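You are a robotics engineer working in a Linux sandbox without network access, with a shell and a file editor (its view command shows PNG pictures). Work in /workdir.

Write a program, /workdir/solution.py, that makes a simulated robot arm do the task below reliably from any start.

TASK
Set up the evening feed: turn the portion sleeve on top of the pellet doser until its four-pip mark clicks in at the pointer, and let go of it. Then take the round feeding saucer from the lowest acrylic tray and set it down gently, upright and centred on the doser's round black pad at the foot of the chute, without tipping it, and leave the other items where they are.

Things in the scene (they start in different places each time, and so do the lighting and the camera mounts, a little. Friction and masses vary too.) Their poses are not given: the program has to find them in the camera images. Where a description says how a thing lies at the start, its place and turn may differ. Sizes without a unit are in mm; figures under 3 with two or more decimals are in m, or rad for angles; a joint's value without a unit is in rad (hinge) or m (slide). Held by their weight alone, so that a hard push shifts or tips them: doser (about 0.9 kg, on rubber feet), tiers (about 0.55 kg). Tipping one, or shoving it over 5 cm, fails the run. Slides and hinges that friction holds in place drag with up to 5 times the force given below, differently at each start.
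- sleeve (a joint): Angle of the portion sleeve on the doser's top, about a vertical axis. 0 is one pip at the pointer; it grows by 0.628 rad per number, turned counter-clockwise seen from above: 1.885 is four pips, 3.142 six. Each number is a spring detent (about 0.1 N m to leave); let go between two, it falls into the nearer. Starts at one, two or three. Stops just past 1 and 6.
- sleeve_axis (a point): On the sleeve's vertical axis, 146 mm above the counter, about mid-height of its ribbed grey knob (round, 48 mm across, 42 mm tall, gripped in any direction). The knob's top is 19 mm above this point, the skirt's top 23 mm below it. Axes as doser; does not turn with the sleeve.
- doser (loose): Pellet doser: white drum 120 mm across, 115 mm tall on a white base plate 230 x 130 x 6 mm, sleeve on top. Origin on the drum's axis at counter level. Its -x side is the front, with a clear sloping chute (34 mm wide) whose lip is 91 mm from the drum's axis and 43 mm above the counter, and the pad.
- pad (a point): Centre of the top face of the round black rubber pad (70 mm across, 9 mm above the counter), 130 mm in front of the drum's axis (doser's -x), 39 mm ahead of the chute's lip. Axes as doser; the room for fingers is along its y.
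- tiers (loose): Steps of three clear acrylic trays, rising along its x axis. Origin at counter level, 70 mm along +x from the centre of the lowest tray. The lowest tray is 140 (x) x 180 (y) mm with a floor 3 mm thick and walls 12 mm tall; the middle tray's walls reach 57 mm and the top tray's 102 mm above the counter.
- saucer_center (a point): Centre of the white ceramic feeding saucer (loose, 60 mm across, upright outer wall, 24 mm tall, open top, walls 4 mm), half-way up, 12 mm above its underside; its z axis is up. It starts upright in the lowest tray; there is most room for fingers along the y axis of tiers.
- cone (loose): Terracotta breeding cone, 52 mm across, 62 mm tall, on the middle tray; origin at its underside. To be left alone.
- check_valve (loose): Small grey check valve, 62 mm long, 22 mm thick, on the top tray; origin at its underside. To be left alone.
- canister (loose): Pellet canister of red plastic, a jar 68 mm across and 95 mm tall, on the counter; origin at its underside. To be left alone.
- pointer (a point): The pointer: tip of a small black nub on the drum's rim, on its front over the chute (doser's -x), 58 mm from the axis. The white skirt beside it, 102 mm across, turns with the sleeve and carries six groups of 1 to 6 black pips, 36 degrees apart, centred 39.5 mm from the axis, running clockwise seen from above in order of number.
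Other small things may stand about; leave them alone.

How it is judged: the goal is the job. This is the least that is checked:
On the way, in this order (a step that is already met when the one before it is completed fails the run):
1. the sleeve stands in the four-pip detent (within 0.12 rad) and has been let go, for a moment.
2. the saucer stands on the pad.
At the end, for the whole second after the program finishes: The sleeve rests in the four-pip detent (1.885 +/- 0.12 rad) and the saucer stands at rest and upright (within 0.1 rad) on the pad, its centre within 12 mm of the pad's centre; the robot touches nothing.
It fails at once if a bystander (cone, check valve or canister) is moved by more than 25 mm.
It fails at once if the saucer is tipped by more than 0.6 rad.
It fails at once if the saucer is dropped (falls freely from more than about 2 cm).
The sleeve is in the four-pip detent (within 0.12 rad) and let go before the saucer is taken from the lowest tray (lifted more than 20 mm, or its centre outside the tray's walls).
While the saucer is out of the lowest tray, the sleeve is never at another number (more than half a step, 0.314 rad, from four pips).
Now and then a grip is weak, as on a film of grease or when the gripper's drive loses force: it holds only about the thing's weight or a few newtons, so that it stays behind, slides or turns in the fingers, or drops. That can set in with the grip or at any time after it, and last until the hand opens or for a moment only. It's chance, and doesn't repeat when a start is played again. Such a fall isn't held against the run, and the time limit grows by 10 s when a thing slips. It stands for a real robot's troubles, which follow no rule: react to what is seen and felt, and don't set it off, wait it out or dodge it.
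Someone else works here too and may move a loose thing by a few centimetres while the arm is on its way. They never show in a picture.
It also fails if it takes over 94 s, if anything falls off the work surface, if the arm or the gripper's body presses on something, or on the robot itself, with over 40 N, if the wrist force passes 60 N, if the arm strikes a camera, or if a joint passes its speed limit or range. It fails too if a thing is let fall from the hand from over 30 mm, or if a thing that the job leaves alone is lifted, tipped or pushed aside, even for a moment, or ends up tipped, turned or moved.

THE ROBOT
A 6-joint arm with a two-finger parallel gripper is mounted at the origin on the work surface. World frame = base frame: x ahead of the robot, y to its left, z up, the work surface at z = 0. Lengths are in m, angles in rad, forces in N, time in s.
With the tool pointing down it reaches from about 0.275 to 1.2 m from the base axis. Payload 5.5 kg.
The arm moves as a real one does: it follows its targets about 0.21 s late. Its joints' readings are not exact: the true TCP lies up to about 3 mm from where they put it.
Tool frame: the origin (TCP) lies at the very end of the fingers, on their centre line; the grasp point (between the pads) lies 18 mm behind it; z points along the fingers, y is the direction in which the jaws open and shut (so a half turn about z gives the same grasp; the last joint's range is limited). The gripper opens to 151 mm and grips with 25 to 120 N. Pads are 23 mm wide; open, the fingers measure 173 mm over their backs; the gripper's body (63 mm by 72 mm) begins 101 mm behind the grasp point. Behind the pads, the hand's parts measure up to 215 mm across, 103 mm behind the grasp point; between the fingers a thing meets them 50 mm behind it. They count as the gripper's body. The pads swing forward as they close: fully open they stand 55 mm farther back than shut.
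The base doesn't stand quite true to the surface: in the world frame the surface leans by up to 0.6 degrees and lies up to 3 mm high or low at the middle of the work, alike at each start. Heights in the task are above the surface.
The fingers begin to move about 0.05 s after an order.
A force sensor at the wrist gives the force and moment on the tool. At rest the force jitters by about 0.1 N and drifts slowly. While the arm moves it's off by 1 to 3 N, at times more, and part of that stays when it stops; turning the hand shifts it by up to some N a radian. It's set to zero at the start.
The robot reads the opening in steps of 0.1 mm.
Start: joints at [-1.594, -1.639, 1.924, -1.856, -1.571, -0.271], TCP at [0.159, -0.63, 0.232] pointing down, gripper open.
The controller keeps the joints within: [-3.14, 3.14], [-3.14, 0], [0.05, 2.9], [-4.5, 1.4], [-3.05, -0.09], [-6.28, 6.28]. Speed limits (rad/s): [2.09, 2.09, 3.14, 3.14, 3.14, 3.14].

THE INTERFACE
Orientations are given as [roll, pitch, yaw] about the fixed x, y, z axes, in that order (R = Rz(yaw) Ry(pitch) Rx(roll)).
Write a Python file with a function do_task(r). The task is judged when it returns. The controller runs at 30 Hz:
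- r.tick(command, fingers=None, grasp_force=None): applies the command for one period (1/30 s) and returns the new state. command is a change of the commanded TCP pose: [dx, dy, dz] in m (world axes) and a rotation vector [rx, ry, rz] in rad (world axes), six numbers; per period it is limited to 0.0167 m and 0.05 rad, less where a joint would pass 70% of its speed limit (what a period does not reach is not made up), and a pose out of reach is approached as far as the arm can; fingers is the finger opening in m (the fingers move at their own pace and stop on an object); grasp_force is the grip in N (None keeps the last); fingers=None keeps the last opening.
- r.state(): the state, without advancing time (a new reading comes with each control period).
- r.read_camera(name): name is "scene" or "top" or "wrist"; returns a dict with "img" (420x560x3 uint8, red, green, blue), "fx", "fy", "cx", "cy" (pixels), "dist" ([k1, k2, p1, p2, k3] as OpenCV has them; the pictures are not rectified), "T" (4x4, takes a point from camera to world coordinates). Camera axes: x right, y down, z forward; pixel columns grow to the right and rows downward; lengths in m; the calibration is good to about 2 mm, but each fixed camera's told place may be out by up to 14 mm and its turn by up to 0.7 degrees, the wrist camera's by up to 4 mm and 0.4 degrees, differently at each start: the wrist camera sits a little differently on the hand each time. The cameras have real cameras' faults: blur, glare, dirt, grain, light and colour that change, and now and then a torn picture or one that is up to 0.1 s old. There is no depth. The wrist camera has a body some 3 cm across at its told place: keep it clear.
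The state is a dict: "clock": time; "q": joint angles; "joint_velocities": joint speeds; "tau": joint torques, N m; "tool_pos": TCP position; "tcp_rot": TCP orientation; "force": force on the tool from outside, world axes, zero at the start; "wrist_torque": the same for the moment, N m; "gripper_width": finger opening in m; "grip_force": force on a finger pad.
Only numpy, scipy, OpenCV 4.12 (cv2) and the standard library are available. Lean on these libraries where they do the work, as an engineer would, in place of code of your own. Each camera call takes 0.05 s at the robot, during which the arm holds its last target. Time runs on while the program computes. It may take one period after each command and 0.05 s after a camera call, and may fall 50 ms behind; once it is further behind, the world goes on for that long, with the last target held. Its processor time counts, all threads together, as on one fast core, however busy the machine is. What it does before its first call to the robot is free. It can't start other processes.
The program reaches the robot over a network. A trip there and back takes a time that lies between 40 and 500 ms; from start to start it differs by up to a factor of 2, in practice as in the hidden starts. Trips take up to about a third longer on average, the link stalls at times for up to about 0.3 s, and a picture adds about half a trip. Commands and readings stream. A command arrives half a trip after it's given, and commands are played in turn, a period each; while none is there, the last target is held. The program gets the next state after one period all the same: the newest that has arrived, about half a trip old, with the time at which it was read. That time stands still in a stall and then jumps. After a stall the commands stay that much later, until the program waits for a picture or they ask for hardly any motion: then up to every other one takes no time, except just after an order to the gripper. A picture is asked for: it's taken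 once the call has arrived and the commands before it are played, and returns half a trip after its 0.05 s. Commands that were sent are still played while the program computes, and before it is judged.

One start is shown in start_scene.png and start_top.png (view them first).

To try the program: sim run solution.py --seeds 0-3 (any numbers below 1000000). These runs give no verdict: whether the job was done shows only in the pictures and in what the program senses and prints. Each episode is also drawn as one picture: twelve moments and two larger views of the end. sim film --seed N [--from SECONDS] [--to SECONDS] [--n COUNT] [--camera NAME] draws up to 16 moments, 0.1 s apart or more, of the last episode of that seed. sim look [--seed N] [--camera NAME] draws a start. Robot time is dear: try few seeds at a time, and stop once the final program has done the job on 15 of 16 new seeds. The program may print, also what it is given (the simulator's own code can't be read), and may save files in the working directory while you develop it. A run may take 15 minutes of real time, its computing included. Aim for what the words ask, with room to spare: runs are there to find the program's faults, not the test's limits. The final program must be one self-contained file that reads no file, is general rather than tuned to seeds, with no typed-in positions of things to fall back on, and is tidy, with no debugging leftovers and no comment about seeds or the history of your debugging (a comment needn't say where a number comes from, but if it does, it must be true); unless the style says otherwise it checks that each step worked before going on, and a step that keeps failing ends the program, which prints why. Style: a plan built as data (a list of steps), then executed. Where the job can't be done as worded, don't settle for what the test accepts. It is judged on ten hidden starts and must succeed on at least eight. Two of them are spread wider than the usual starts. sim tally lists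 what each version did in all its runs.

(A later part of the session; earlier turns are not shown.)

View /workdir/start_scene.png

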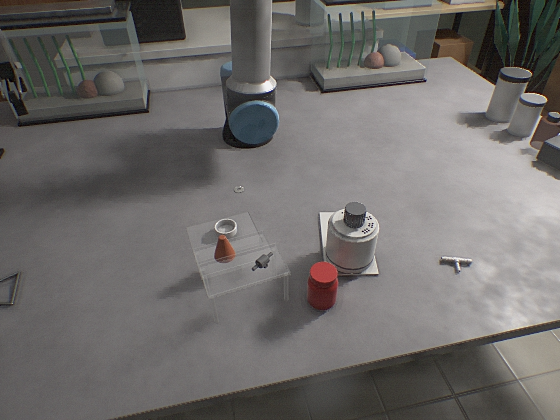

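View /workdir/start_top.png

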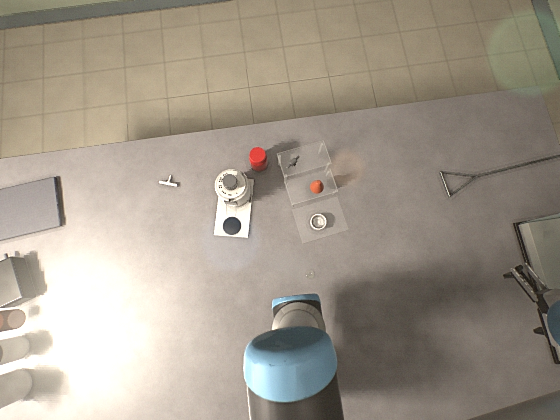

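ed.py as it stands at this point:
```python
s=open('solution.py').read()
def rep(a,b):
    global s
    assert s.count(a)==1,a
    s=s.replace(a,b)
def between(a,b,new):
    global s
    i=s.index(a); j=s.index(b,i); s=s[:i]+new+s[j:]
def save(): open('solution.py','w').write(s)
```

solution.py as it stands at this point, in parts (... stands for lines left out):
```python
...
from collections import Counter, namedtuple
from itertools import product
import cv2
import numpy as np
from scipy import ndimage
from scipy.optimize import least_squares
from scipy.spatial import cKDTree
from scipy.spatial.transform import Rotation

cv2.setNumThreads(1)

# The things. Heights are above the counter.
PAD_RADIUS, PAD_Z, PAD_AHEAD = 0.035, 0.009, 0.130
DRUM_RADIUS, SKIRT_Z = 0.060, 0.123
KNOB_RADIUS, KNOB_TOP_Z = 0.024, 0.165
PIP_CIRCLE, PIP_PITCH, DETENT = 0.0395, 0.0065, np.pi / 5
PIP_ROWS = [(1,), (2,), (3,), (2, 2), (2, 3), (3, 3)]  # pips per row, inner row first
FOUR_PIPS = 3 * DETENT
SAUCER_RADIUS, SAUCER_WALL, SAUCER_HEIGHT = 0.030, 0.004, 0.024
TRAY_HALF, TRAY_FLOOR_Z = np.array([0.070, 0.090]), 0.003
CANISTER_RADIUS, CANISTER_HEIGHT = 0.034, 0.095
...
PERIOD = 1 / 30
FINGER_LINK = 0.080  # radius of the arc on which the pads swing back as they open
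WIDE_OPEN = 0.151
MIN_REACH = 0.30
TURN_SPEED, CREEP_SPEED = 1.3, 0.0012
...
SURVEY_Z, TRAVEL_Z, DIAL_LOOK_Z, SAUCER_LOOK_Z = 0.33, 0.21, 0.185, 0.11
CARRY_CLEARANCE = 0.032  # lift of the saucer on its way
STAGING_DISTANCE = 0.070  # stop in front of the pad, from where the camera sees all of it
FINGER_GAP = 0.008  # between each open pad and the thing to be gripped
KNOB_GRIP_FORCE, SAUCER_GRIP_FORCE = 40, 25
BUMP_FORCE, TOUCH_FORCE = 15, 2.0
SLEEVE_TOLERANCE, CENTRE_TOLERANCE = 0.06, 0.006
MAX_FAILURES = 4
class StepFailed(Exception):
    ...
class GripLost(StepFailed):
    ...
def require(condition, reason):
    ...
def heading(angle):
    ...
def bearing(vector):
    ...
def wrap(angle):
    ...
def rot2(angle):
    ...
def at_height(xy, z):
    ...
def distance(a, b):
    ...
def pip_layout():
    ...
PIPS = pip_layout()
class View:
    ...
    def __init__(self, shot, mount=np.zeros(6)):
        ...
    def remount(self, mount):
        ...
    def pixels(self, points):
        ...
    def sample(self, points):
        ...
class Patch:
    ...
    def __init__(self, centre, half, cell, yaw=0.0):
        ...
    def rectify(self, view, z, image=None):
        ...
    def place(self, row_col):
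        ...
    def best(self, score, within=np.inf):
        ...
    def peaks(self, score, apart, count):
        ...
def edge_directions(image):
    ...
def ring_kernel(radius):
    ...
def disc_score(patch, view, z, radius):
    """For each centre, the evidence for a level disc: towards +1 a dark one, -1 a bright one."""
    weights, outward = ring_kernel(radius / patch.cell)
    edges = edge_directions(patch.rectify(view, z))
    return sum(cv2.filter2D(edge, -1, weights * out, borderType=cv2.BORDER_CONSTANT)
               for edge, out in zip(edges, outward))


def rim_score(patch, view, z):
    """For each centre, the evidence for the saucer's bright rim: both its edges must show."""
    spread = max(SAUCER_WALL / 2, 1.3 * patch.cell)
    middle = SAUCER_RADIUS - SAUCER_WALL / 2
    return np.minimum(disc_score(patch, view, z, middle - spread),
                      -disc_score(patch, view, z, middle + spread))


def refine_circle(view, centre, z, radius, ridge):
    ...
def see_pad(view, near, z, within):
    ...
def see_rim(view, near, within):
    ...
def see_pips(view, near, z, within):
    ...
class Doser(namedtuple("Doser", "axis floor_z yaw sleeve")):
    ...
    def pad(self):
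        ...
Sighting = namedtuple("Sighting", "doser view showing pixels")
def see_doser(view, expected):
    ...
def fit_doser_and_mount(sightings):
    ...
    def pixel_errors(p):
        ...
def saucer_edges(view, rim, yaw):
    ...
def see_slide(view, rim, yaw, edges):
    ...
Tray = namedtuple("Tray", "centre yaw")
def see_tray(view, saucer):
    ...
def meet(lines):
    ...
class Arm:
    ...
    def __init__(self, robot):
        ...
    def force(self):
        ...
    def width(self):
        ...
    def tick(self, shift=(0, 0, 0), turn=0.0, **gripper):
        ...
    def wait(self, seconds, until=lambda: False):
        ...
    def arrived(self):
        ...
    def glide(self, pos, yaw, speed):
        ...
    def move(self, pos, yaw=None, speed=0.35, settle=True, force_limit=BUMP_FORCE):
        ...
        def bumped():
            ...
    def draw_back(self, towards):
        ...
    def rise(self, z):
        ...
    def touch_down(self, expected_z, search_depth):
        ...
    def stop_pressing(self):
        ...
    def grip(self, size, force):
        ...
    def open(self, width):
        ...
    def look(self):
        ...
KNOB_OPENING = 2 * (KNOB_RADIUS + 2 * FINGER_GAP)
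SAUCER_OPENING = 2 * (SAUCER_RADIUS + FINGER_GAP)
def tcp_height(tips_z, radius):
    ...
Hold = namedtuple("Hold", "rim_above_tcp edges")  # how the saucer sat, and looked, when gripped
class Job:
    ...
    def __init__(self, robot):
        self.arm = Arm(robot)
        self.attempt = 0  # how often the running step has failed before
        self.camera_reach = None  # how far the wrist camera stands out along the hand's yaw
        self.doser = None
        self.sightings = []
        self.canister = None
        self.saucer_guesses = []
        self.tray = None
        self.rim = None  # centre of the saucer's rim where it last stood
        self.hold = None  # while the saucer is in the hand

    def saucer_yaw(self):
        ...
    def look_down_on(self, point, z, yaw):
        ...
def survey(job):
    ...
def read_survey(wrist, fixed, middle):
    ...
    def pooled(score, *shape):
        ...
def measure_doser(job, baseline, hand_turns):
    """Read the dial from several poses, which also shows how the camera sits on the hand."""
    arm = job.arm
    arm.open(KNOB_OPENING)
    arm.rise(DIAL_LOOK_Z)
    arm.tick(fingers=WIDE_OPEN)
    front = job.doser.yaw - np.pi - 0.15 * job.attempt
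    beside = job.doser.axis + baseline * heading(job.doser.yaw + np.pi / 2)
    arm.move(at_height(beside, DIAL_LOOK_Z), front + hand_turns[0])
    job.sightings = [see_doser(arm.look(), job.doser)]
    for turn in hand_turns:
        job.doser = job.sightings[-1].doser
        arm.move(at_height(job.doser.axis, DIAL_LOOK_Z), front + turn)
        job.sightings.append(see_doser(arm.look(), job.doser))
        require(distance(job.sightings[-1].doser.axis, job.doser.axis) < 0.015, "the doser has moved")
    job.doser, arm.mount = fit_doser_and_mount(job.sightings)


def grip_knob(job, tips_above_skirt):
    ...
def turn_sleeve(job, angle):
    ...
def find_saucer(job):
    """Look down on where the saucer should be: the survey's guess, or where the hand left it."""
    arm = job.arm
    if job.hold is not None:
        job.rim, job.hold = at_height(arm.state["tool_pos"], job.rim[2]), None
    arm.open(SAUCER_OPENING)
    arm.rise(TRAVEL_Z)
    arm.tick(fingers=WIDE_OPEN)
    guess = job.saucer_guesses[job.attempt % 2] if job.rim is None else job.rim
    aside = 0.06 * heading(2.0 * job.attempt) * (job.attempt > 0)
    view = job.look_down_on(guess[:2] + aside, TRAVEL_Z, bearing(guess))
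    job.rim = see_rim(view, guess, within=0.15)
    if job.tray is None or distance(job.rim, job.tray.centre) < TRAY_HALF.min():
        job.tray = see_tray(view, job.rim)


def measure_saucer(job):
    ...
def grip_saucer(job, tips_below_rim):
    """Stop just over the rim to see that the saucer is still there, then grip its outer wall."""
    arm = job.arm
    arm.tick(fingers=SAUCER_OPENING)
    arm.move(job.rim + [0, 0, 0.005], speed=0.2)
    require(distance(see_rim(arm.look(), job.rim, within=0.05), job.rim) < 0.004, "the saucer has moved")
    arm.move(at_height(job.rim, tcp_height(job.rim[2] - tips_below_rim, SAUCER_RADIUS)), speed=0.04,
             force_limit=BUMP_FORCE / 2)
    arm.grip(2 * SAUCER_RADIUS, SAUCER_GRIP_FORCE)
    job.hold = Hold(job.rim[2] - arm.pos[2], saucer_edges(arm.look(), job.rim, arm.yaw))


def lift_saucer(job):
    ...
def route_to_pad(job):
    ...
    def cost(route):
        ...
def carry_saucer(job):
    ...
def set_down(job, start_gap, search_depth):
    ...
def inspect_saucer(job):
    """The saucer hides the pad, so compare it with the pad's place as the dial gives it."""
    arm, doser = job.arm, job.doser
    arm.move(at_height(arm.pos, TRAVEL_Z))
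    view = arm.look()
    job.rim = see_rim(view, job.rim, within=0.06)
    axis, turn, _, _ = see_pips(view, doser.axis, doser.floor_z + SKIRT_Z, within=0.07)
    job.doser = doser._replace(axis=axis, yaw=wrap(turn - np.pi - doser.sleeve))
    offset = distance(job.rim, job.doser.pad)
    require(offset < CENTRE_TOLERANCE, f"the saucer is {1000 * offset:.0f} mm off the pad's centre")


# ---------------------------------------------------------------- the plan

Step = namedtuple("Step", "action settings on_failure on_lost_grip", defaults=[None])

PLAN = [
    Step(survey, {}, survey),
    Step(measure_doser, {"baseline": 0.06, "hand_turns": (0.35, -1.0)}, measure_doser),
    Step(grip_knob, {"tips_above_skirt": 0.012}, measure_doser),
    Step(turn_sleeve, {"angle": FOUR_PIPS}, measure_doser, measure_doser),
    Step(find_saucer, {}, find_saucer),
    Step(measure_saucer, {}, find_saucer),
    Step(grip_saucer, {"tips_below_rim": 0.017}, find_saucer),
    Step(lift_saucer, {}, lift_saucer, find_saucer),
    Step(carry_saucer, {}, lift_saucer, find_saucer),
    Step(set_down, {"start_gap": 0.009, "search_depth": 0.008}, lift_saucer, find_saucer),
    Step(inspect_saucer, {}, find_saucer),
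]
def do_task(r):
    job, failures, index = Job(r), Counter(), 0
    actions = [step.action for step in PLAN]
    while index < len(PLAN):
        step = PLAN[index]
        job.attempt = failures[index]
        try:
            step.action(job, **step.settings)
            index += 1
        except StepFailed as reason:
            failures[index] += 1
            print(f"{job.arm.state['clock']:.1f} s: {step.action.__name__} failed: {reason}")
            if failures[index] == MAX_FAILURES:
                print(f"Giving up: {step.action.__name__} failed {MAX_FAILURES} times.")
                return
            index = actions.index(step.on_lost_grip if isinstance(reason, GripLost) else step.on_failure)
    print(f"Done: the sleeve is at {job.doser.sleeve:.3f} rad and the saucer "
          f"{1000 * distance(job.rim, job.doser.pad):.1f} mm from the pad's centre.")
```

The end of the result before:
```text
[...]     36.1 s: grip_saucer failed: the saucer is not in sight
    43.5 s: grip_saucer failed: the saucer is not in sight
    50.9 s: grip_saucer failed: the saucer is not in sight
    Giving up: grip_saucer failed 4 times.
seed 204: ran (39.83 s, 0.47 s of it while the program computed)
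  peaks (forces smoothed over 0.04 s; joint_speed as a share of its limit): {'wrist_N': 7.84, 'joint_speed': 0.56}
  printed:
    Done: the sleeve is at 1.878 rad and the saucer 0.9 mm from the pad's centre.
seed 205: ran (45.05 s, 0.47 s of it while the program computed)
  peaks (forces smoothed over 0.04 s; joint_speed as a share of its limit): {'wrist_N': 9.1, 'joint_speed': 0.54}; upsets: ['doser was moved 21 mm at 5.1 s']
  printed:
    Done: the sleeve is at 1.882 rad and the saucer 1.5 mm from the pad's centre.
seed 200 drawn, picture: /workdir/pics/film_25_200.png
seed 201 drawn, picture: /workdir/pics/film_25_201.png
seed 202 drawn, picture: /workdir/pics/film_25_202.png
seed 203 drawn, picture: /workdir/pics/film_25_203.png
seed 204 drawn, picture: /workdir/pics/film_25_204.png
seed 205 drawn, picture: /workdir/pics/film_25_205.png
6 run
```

```bash
cd /workdir; (cat solution.py tail.py; echo "MAX_FAILURES=2") > dev.py; sim run dev.py --seeds 200,203 | cut -c1-200 | tee o.txt; python3 - <<'E'
import cv2,numpy as np,pickle,re
fs=re.findall(r'data/r_\d+.pkl',open('o.txt').read())
A=pickle.load(open(fs[0],'rb'))[1];B=pickle.load(open(fs[1],'rb'))[1]
z=lambda c:cv2.resize(c[2]['img'][120:260,190:377],(560,420),interpolation=2)
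cv2.imwrite('m.png',np.vstack([np.hstack([A[2][2]['img'],A[3][2]['img'],A[4][2]['img']]),np.hstack([B[-4][2]['img'],z(B[-2]),z(B[-1])])])[...,::-1])
E
```

View /workdir/m.png

```text
seed 200: ran (9.28 s, 0.47 s of it while the program computed)
  peaks (forces smoothed over 0.04 s; joint_speed as a share of its limit): {'wrist_N': 2.46, 'joint_speed': 0.55}
  printed:
      3.4 survey dF=2.9 read_survey=2.73
      5.9 measure_doser dF=2.1 see_pad=0.71
    5.9 s: measure_doser failed: the pips are not in sight
      7.6 measure_doser dF=0.5 see_pad=0.68
    7.6 s: measure_doser failed: the pips are not in sight
    Giving up: measure_doser failed 2 times.
    data/r_33110.pkl
seed 203: ran (38.09 s, 0.93 s of it while the program computed)
  peaks (forces smoothed over 0.04 s; joint_speed as a share of its limit): {'wrist_N': 5.85, 'joint_speed': 0.56}; upsets: ['doser was moved 23 mm at 6.8 s']
  printed:
      3.4 survey dF=4.3 read_survey=3.21
      7.2 measure_doser dF=3.1 see_pad=1.00 pips=20 see_pad=0.99 pips=16
    7.2 s: measure_doser failed: the doser has moved
     12.4 measure_doser dF=2.3 see_pad=0.99 pips=21 see_pad=0.99 pips=18 see_pad=1.00 pips=21 rms=0.13 p=[ 0.5945 -0.2001 -0.2117  0.625   0.0006 -0.0012 -0.0019 -0.0008 -0.0023 -0.0004 -0.0018  0.001
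     16.0 grip_knob dF=6.8 see_pad=1.00 pips=21 rms=0.12 p=[ 0.5945 -0.2001 -0.212   0.6254  0.0006 -0.0026 -0.0032 -0.0007 -0.0031 -0.0005 -0.0043  0.001  -0.003 ]
     19.6 turn_sleeve dF=11.0 see_pad=1.00 pips=21 Doser(axis=array([ 0.5944, -0.2   ]), floor_z=0.0005911131843881908, yaw=-0.20845155859989783, sleeve=1.8803524037820214)
     24.3 find_saucer dF=3.7 see_rim=0.92 see_tray=3.09
     27.5 measure_saucer dF=2.7 see_rim=0.86 see_rim=0.93 miss=0.2 rim=[0.496  0.2883 0.0225]
     29.1 grip_saucer dF=1.4 see_rim=0.33
    29.1 s: grip_saucer failed: the saucer is not in sight
     31.6 find_saucer dF=2.5 see_rim=0.97 see_tray=3.10
     34.8 measure_saucer dF=2.4 see_rim=0.97 see_rim=0.97 miss=0.2 rim=[0.4961 0.2883 0.0225]
     36.4 grip_saucer dF=1.6 see_rim=0.33
    36.4 s: grip_saucer failed: the saucer is not in sight
    Giving up: grip_saucer failed 2 times.
    data/r_34525.pkl
seed 200 drawn, picture: /workdir/pics/film_27_200.png
seed 203 drawn, picture: /workdir/pics/film_27_203.png
2 run
```

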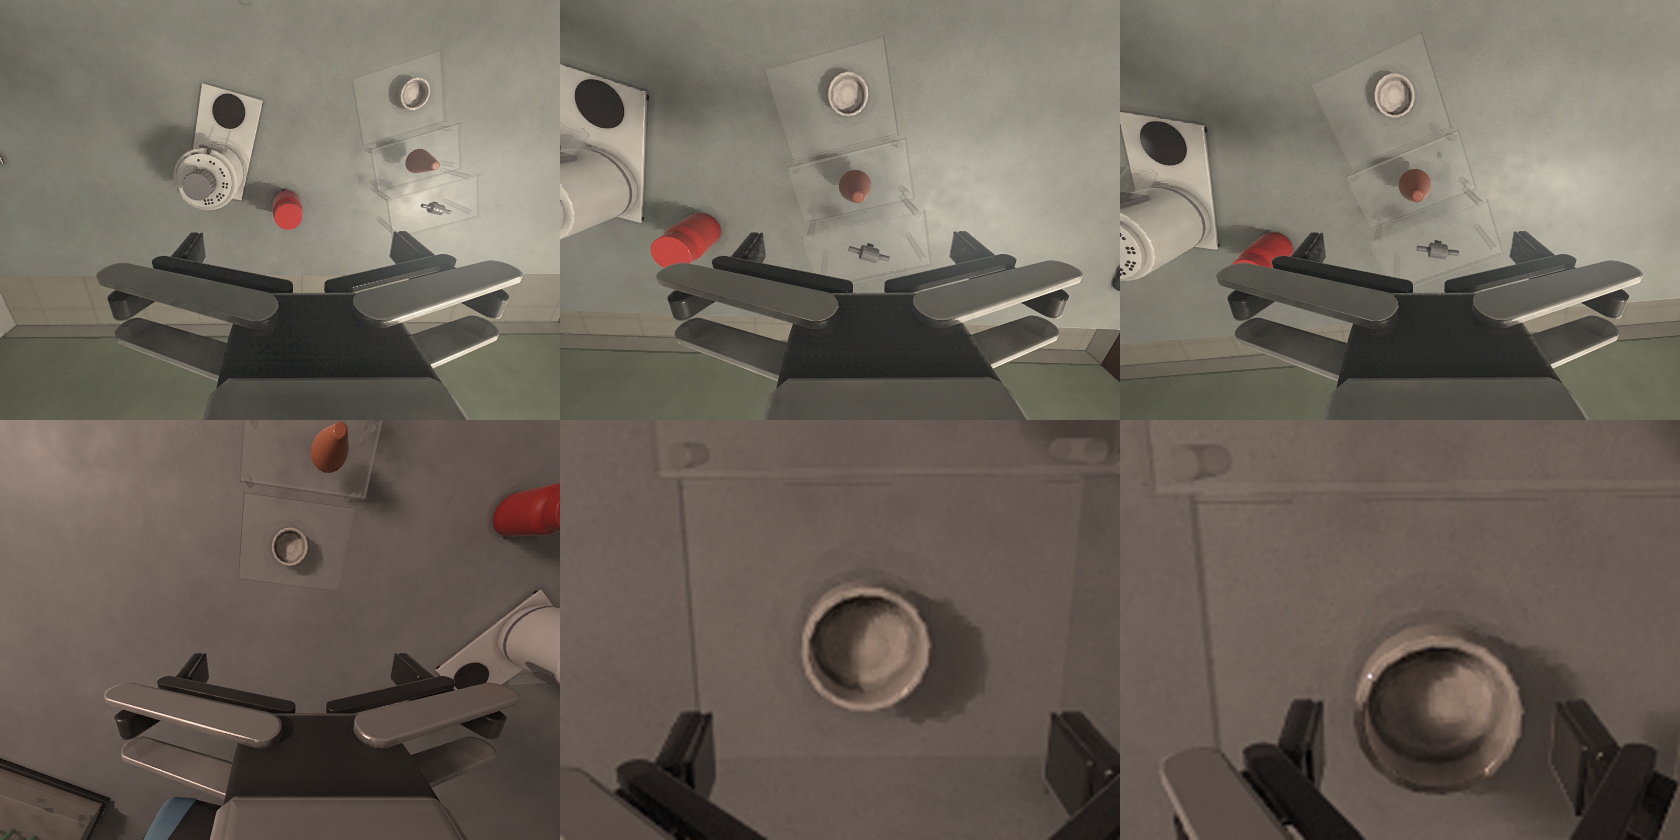

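```bash
cd /workdir; cat > t2.py <<'E'
from solution import *
import pickle,glob
np.set_printoptions(precision=3,suppress=True,linewidth=200)
def outline_score(patch, view, z, radius):
    weights, (c, s) = ring_kernel(radius / patch.cell)
    x, y = edge_directions(patch.rectify(view, z))
    return cv2.filter2D(x*x-y*y,-1,weights*(c*c-s*s))+cv2.filter2D(x*y,-1,4*weights*c*s)
for f in sorted(glob.glob('data/r_*')):
    T,C=pickle.load(open(f,'rb')); fixed=[View(c[2]) for c in C[:2]]; wrist=View(C[2][2])
    patch = Patch(np.array([.65,0]), 0.56, 0.0025)
    places = patch.place(np.moveaxis(np.indices((patch.size, patch.size)), 0, -1))
    reach=np.linalg.norm(places, axis=2) > MIN_REACH
    def pooled(score, *shape):
        return (score(patch, wrist, *shape) + sum(cv2.dilate(score(patch, view, *shape), np.ones((17,17),'u1')) for view in fixed)/2)*reach
    pads, knobs = pooled(disc_score, PAD_Z, PAD_RADIUS), pooled(disc_score, KNOB_TOP_Z, KNOB_RADIUS)
    sk=outline_score(patch,wrist,SKIRT_Z,.051); dr=outline_score(patch,wrist,.118,.06)
    o=[]
    for pad in patch.peaks(pads,.03,3):
        sp=np.linalg.norm(places-pad,axis=2); axis,sc=patch.best(knobs*(abs(sp-.13)<.008)); i=np.linalg.norm(places-axis,axis=2).argmin()
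        try: n=see_pips(wrist,axis,SKIRT_Z,.015)[2].sum()
        except StepFailed: n=0
        g=patch.rectify(wrist,PAD_Z)
        o.append(f"pad {pads.flat[sp.argmin()]:.2f} kn {sc:.2f} sk {sk.flat[i]:5.2f} dr {dr.flat[i]:5.2f} dark {np.median(g[sp<.03])/np.median(g[abs(sp-.045)<.006]):.2f} n {n:2}")
    rims=pooled(rim_score,.027)
    print(f[7:12],' | '.join(o),'rims',np.array([rims.flat[np.linalg.norm(places-p,axis=2).argmin()] for p in patch.peaks(rims,.05,2)]))
    for c in [c for c in C if c[0]=='grip_saucer'][:1]:
        p=c[3]['tool_pos']-[0,0,.005]; P=Patch(p,.1,.0012); v=View(c[2])
        s=(outline_score(P,v,p[2],.03)+outline_score(P,v,p[2],.026))/2
        b,sc=P.best(s,.05); pl=P.place(np.moveaxis(np.indices(s.shape),0,-1))
        print('      rim',(b-P.best(rim_score(P,v,p[2]),.05)[0])*1e3,round(sc,2),'false',P.best(s*(np.linalg.norm(pl-b,axis=2)>.004),.05)[1].round(2))
E
python3 t2.py
```

```text
30263 pad 1.99 kn 1.12 sk  0.07 dr  0.12 dark 0.31 n  0 | pad 1.46 kn 1.20 sk -0.08 dr  0.01 dark 0.50 n  0 | pad 1.21 kn 1.01 sk  0.01 dr  0.03 dark 0.70 n  0 rims [1.2   0.513]
      rim [0. 0.] 0.8 false 0.68
31030 pad 1.79 kn 1.01 sk  0.64 dr  0.59 dark 0.23 n 21 | pad 1.44 kn 0.84 sk -0.01 dr  0.01 dark 0.75 n  0 | pad 1.34 kn 0.98 sk -0.09 dr -0.01 dark 0.74 n  0 rims [1.105 0.452]
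      rim [-1.2  0. ] 0.79 false 0.64
31627 pad 1.86 kn 1.32 sk  0.88 dr  0.66 dark 0.24 n 21 | pad 1.39 kn 1.20 sk -0.02 dr -0.01 dark 1.02 n  8 | pad 1.38 kn 1.05 sk  0.09 dr -0.11 dark 0.64 n  0 rims [1.263 0.501]
      rim [1.2 0. ] 0.86 false 0.72
31829 pad 1.77 kn 1.29 sk  0.13 dr  0.07 dark 0.31 n  0 | pad 1.32 kn 1.15 sk -0.00 dr  0.08 dark 0.69 n  9 | pad 1.21 kn 1.05 sk -0.04 dr  0.01 dark 0.90 n  0 rims [1.802 0.552]
      rim [0. 0.] 0.8 false 0.66
32027 pad 1.70 kn 1.09 sk  0.15 dr  0.17 dark 0.29 n  8 | pad 1.31 kn 1.11 sk  0.05 dr -0.03 dark 0.69 n  0 | pad 1.30 kn 0.98 sk -0.09 dr -0.15 dark 0.85 n  0 rims [1.007 0.495]
      rim [ 1.2 -1.2] 0.81 false 0.67
32095 pad 1.74 kn 1.42 sk  0.79 dr  0.64 dark 0.29 n 21 | pad 1.31 kn 0.67 sk -0.05 dr -0.01 dark 0.85 n  0 | pad 1.27 kn 1.06 sk -0.07 dr  0.09 dark 0.68 n  0 rims [1.106 0.515]
      rim [0. 0.] 0.81 false 0.67
32312 pad 1.94 kn 1.28 sk  0.08 dr  0.03 dark 0.38 n  0 | pad 1.40 kn 1.03 sk -0.00 dr  0.07 dark 0.74 n  0 | pad 1.38 kn 1.03 sk -0.00 dr  0.07 dark 0.66 n  0 rims [1.562 0.543]
      rim [0. 0.] 0.75 false 0.67
32575 pad 1.85 kn 1.35 sk  0.63 dr  0.59 dark 0.31 n 12 | pad 1.32 kn 1.24 sk  0.04 dr  0.00 dark 0.76 n  0 | pad 1.29 kn 0.81 sk -0.12 dr -0.11 dark 0.73 n  0 rims [1.597 0.612]
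      rim [0. 0.] 0.88 false 0.71
32590 pad 1.82 kn 1.28 sk  0.16 dr  0.05 dark 0.46 n  0 | pad 1.36 kn 1.33 sk  0.42 dr  0.29 dark 0.67 n  0 | pad 1.35 kn 0.87 sk  0.04 dr  0.05 dark 0.70 n  0 rims [1.59  0.519]
      rim [ 0.  -1.2] 0.8 false 0.68
33110 pad 1.69 kn 0.97 sk -0.07 dr -0.15 dark 0.29 n  0 | pad 1.46 kn 1.10 sk  0.11 dr  0.15 dark 0.71 n  0 | pad 1.42 kn 1.31 sk  0.17 dr  0.08 dark 0.92 n  0 rims [1.068 0.499]
33509 pad 1.70 kn 1.06 sk  0.51 dr  0.45 dark 0.23 n 21 | pad 1.30 kn 0.94 sk  0.03 dr -0.01 dark 0.75 n  0 | pad 1.27 kn 1.01 sk -0.00 dr -0.03 dark 0.75 n  0 rims [1.117 0.557]
      rim [0. 0.] 0.8 false 0.63
33891 pad 1.68 kn 1.26 sk  0.35 dr  0.51 dark 0.21 n 21 | pad 1.39 kn 0.97 sk -0.02 dr -0.13 dark 0.81 n  0 | pad 1.30 kn 1.15 sk  0.05 dr  0.05 dark 0.76 n  0 rims [1.191 0.522]
      rim [0. 0.] 0.87 false 0.69
34525 pad 1.62 kn 1.59 sk  0.74 dr  0.62 dark 0.25 n 21 | pad 1.40 kn 1.07 sk  0.02 dr -0.01 dark 0.72 n  0 | pad 1.40 kn 1.11 sk  0.02 dr  0.02 dark 0.63 n  0 rims [1.484 0.507]
      rim [-1.2 -1.2] 0.78 false 0.66
```

```bash
cd /workdir; cat > e5.py <<'E'
from ed import *
rep('''def rim_score(''','''def outline_score(patch, view, z, *radii):
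    """For each centre, the evidence (0 to 1) for level circles, whichever side is brighter."""
    x, y = edge_directions(patch.rectify(view, z))
    scores = [cv2.filter2D(x * x - y * y, -1, weights * (cos * cos - sin * sin))
              + cv2.filter2D(2 * x * y, -1, weights * 2 * cos * sin)
              for weights, (cos, sin) in (ring_kernel(radius / patch.cell) for radius in radii)]
    return np.mean(scores, axis=0)


def rim_score(''')
rep("DRUM_RADIUS, SKIRT_Z = 0.060, 0.123","DRUM_RADIUS, SKIRT_RADIUS, SKIRT_Z = 0.060, 0.051, 0.123")
rep("KNOB_RADIUS, KNOB_TOP_Z = 0.024, 0.165","KNOB_RADIUS = 0.024")
between("    pads, knobs =","    rim_z =",'''    pads = pooled(disc_score, PAD_Z, PAD_RADIUS)
    drums = pooled(outline_score, SKIRT_Z, SKIRT_RADIUS, DRUM_RADIUS)
    brightness = patch.rectify(wrist, PAD_Z) + 1
    pairs = []
    for pad in patch.peaks(pads, apart=0.03, count=6):
        spacing = np.linalg.norm(places - pad, axis=2)
        on_pad, around_pad = spacing < PAD_RADIUS, abs(spacing - PAD_RADIUS - 0.01) < 0.006
        darkness = 1 - np.median(brightness[on_pad]) / np.median(brightness[around_pad])
        axis, drum = patch.best(drums * (abs(spacing - PAD_AHEAD) < 0.01))
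        pairs.append((pads.flat[spacing.argmin()] + darkness + drum, axis, pad))
    score, axis, pad = max(pairs, key=lambda pair: pair[0])
    require(score > 2.0, "the doser is not in sight")

''')
rep('''    require(distance(see_rim(arm.look(), job.rim, within=0.05), job.rim) < 0.004, "the saucer has moved")
''','''    patch = Patch(job.rim, 0.1, 0.0012)  # the hand shades the rim here, so go by its outline alone
    outline = outline_score(patch, arm.look(), job.rim[2], SAUCER_RADIUS, SAUCER_RADIUS - SAUCER_WALL)
    centre, score = patch.best(outline, within=0.06)
    require(score > 0.25 and distance(centre, job.rim) < FINGER_GAP - 0.002, "the saucer has moved")
''')
rep('''(0.35, -1.0)}, measure_doser)''','''(0.35, -1.0)}, survey)''')
rep("self.attempt = 0  # how often the running step has failed before","self.attempt = 0  # how often the running step has been tried before; varies the viewpoints")
rep('''    job, failures, index = Job(r), Counter(), 0''','''    job, tries, failures, index = Job(r), Counter(), Counter(), 0''')
rep('''        job.attempt = failures[index]
''','''        job.attempt = tries[index]
        tries[index] += 1
''')
rep("0.15 * job.attempt","0.15 * (job.attempt % 3)")
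rep("aside = 0.06 *","aside = 0.04 *")
save()
E
python3 e5.py; cat > t3.py <<'E'
from solution import *
import solution as S,pickle,glob,sys,time
np.set_printoptions(precision=3,suppress=True,linewidth=200,legacy='1.25')
r0=S.require
def req(c,reason):
    l=sys._getframe(1).f_locals
    if 'pairs' in l: print(np.sort([p[0] for p in l['pairs']])[::-1][:3],end=' ')
    r0(c,reason)
S.require=req
for f in sorted(glob.glob('data/r_*')):
    T,C=pickle.load(open(f,'rb')); t=time.time()
    d,g,c=read_survey(View(C[2][2]),[View(c[2]) for c in C[:2]],np.array([.65,0])); t=time.time()-t
    try: a,_,sh,_=see_pips(View(C[2][2]),d.axis,SKIRT_Z,.04); m=f"{distance(a,d.axis)*1e3:.1f}mm n={sh.sum()}"
    except StepFailed: m='nopips'
    print(f[7:12],d.axis,round(d.yaw,2),m,g[0],c,round(t,2))
E
python3 t3.py
```

```text
[3.832 2.384 1.909] 30263 [0.6  0.28] 0.33 5.1mm n=11 [ 0.615 -0.19   0.027] [ 0.79  -0.043] 0.42
[3.684 2.05  2.034] 31030 [ 0.652 -0.288] -0.35 3.1mm n=21 [0.393 0.255 0.027] [ 0.728 -0.005] 0.38
[3.928 2.28  2.265] 31627 [ 0.62  -0.188] 0.0 0.6mm n=21 [0.532 0.142 0.027] [0.79 0.01] 0.36
[3.638 2.122 1.819] 31829 [0.618 0.23 ] 0.08 3.6mm n=12 [ 0.555 -0.255  0.027] [ 0.73  -0.025] 0.37
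[3.595 1.981 1.98 ] 32027 [ 0.667 -0.26 ] -0.08 7.1mm n=21 [0.545 0.162 0.027] [0.725 0.037] 0.37
[3.766 2.299 2.023] 32095 [ 0.61  -0.153] -0.31 1.9mm n=21 [0.435 0.162 0.027] [0.77 0.03] 0.38
[3.47  2.149 2.031] 32312 [0.593 0.33 ] 0.24 1.5mm n=11 [ 0.438 -0.298  0.027] [0.76  0.002] 0.37
[3.815 2.078 2.03 ] 32575 [0.555 0.19 ] 0.3 1.7mm n=12 [ 0.385 -0.198  0.027] [ 0.715 -0.005] 0.38
[3.636 2.791 2.113] 32590 [0.538 0.32 ] 0.04 3.4mm n=10 [ 0.48  -0.153  0.027] [0.733 0.037] 0.37
[3.766 2.611 2.208] 33110 [ 0.657 -0.155] -0.2 2.9mm n=21 [0.5   0.257 0.027] [0.748 0.002] 0.36
[3.688 2.136 1.94 ] 33509 [ 0.557 -0.18 ] -0.35 1.6mm n=21 [0.468 0.3   0.027] [ 0.838 -0.04 ] 0.37
[3.79  2.317 2.169] 33891 [ 0.6   -0.198] -0.26 6.4mm n=21 [0.478 0.172 0.027] [ 0.723 -0.025] 0.37
[3.606 2.747 2.202] 34525 [ 0.608 -0.215] -0.19 4.0mm n=21 [0.498 0.287 0.027] [ 0.738 -0.008] 0.37
```

```bash
cd /workdir; sed -i 's/require(score > 2.0, "the doser/require(score > 2.5, "the doser/' solution.py; sim run solution.py --seeds 200,203,300,301,302,303 | grep -v drawn
```

```text
seed 200: ran (41.76 s, 0.53 s of it while the program computed)
  peaks (forces smoothed over 0.04 s; joint_speed as a share of its limit): {'wrist_N': 6.8, 'joint_speed': 0.55}
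  printed:
    Done: the sleeve is at 1.882 rad and the saucer 1.0 mm from the pad's centre.
seed 203: ran (50.54 s, 0.89 s of it while the program computed)
  peaks (forces smoothed over 0.04 s; joint_speed as a share of its limit): {'wrist_N': 10.37, 'joint_speed': 0.56}; upsets: ['doser was moved 23 mm at 6.8 s']
  printed:
    7.2 s: measure_doser failed: the doser has moved
    Done: the sleeve is at 1.878 rad and the saucer 1.0 mm from the pad's centre.
seed 300: ran (43.2 s, 0.48 s of it while the program computed)
  peaks (forces smoothed over 0.04 s; joint_speed as a share of its limit): {'wrist_N': 10.54, 'joint_speed': 0.55}; upsets: ['doser was moved 15 mm at 5.2 s']
  printed:
    Done: the sleeve is at 1.883 rad and the saucer 0.5 mm from the pad's centre.
seed 301: ran (41.44 s, 0.51 s of it while the program computed)
  peaks (forces smoothed over 0.04 s; joint_speed as a share of its limit): {'wrist_N': 11.53, 'joint_speed': 0.59}; upsets: ['doser was moved 23 mm at 5.2 s']
  printed:
    Done: the sleeve is at 1.883 rad and the saucer 0.2 mm from the pad's centre.
seed 302: ran (43.43 s, 0.53 s of it while the program computed)
  peaks (forces smoothed over 0.04 s; joint_speed as a share of its limit): {'wrist_N': 10.06, 'joint_speed': 0.56}; upsets: ['doser was moved 35 mm at 5.4 s']
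  printed:
    Done: the sleeve is at 1.882 rad and the saucer 0.6 mm from the pad's centre.
seed 303: ran (41.08 s, 0.49 s of it while the program computed)
  peaks (forces smoothed over 0.04 s; joint_speed as a share of its limit): {'wrist_N': 8.27, 'joint_speed': 0.57}
  printed:
    Done: the sleeve is at 1.881 rad and the saucer 0.9 mm from the pad's centre.
6 run
```

```bash
cd /workdir; sim run solution.py --seeds 304-309 | grep -v drawn
```

```text
seed 304: ran (43.85 s, 0.5 s of it while the program computed)
  peaks (forces smoothed over 0.04 s; joint_speed as a share of its limit): {'wrist_N': 9.01, 'joint_speed': 0.55}
  printed:
    Done: the sleeve is at 1.881 rad and the saucer 0.8 mm from the pad's centre.
seed 305: ran (43.71 s, 0.5 s of it while the program computed)
  peaks (forces smoothed over 0.04 s; joint_speed as a share of its limit): {'wrist_N': 10.13, 'joint_speed': 0.59}; upsets: ['doser was moved 32 mm at 5.1 s']
  printed:
    Done: the sleeve is at 1.882 rad and the saucer 0.8 mm from the pad's centre.
seed 306: ran (42.13 s, 0.49 s of it while the program computed)
  peaks (forces smoothed over 0.04 s; joint_speed as a share of its limit): {'wrist_N': 10.64, 'joint_speed': 0.63}; upsets: ['doser was moved 31 mm at 5.1 s']
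  printed:
    Done: the sleeve is at 1.881 rad and the saucer 0.6 mm from the pad's centre.
seed 307: ran (40.29 s, 0.5 s of it while the program computed)
  peaks (forces smoothed over 0.04 s; joint_speed as a share of its limit): {'wrist_N': 9.97, 'joint_speed': 0.56}
  printed:
    Done: the sleeve is at 1.879 rad and the saucer 0.9 mm from the pad's centre.
seed 308: ran (42.65 s, 0.48 s of it while the program computed)
  peaks (forces smoothed over 0.04 s; joint_speed as a share of its limit): {'wrist_N': 8.61, 'joint_speed': 0.56}; upsets: ['doser was moved 21 mm at 5.2 s']
  printed:
    Done: the sleeve is at 1.883 rad and the saucer 0.5 mm from the pad's centre.
seed 309: ran (43.58 s, 0.49 s of it while the program computed)
  peaks (forces smoothed over 0.04 s; joint_speed as a share of its limit): {'wrist_N': 9.32, 'joint_speed': 0.56}
  printed:
    Done: the sleeve is at 1.881 rad and the saucer 1.2 mm from the pad's centre.
6 run
```

```bash
cd /workdir; sim run solution.py --seeds 310-315 | grep -v drawn; sim tally; python3 - <<'E'
import cv2,numpy as np,glob
ims=[cv2.putText(cv2.imread(glob.glob(f'pics/film_*_{s}.png')[0])[690:1000,90:520].copy(),str(s),(5,25),0,.8,(0,255,255),2) for s in range(300,316)]
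cv2.imwrite('m.png',np.vstack([np.hstack(ims[i*4:i*4+4]) for i in range(4)]))
E
```

View /workdir/m.png

```text
seed 310: ran (41.33 s, 0.48 s of it while the program computed)
  peaks (forces smoothed over 0.04 s; joint_speed as a share of its limit): {'wrist_N': 8.71, 'joint_speed': 0.55}
  printed:
    Done: the sleeve is at 1.878 rad and the saucer 0.9 mm from the pad's centre.
seed 311: ran (44.17 s, 0.48 s of it while the program computed)
  peaks (forces smoothed over 0.04 s; joint_speed as a share of its limit): {'wrist_N': 12.25, 'joint_speed': 0.56}
  printed:
    Done: the sleeve is at 1.881 rad and the saucer 0.8 mm from the pad's centre.
seed 312: ran (45.83 s, 0.48 s of it while the program computed)
  peaks (forces smoothed over 0.04 s; joint_speed as a share of its limit): {'wrist_N': 10.17, 'joint_speed': 0.56}; upsets: ['doser was moved 31 mm at 5.8 s']
  printed:
    Done: the sleeve is at 1.882 rad and the saucer 1.3 mm from the pad's centre.
seed 313: ran (39.87 s, 0.51 s of it while the program computed)
  peaks (forces smoothed over 0.04 s; joint_speed as a share of its limit): {'wrist_N': 9.74, 'joint_speed': 0.56}; upsets: ['doser was moved 16 mm at 4.9 s']
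  printed:
    Done: the sleeve is at 1.881 rad and the saucer 0.7 mm from the pad's centre.
seed 314: ran (40.23 s, 0.48 s of it while the program computed)
  peaks (forces smoothed over 0.04 s; joint_speed as a share of its limit): {'wrist_N': 8.34, 'joint_speed': 0.66}; upsets: ['doser was moved 18 mm at 5.1 s']
  printed:
    Done: the sleeve is at 1.881 rad and the saucer 0.6 mm from the pad's centre.
seed 315: ran (42.34 s, 0.49 s of it while the program computed)
  peaks (forces smoothed over 0.04 s; joint_speed as a share of its limit): {'wrist_N': 8.92, 'joint_speed': 0.56}
  printed:
    Done: the sleeve is at 1.882 rad and the saucer 0.7 mm from the pad's centre.
6 run
version 1, p0.py: 1 runs, on seeds 1; peak wrist force 0 N, highest fall 0 mm, largest shift of a thing to be left alone 0 mm
version 2, p1.py: 4 runs, on seeds 1,9,11,18; peak wrist force 65 N, highest fall 0 mm, largest shift of a thing to be left alone 0 mm
version 3, dev.py: 2 runs, on seeds 1,9; peak wrist force 28 N, highest fall 0 mm, largest shift of a thing to be left alone 0 mm
version 4, dev.py: 4 runs, on seeds 1-2,11,24; peak wrist force 12 N, highest fall 0 mm, largest shift of a thing to be left alone 0 mm
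version 5, dev.py: 6 runs, on seeds 100-105; peak wrist force 12 N, highest fall 0 mm, largest shift of a thing to be left alone 0 mm
version 6, dev_inject.py: 2 runs, on seeds 100,103; peak wrist force 12 N, highest fall 14 mm, largest shift of a thing to be left alone 0 mm
version 7, solution.py: 6 runs, on seeds 200-205; peak wrist force 10 N, highest fall 0 mm, largest shift of a thing to be left alone 0 mm
version 8, dev.py: 2 runs, on seeds 200,203; peak wrist force 6 N, highest fall 0 mm, largest shift of a thing to be left alone 0 mm
version 9, solution.py as it stands: 18 runs, on seeds 200,203,300-315; peak wrist force 12 N, highest fall 0 mm, largest shift of a thing to be left alone 0 mm
```

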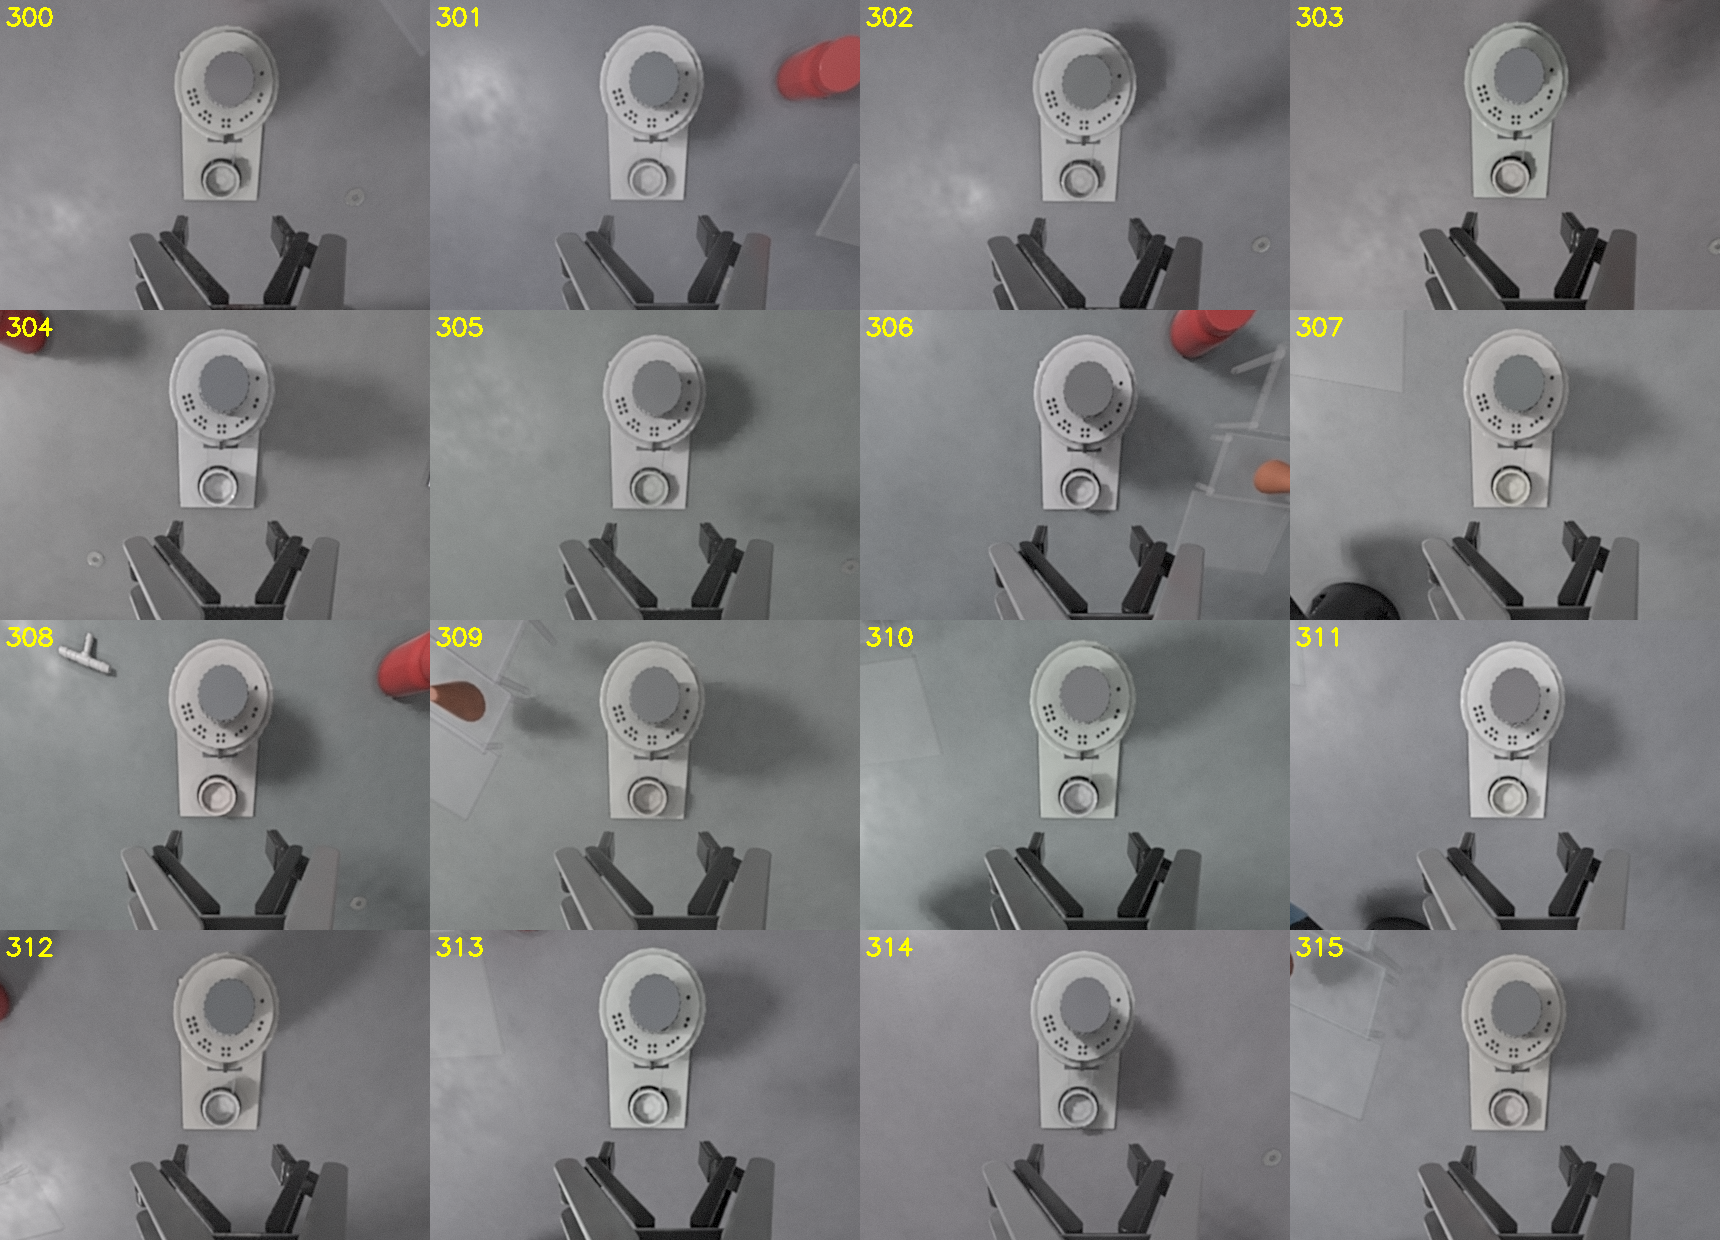

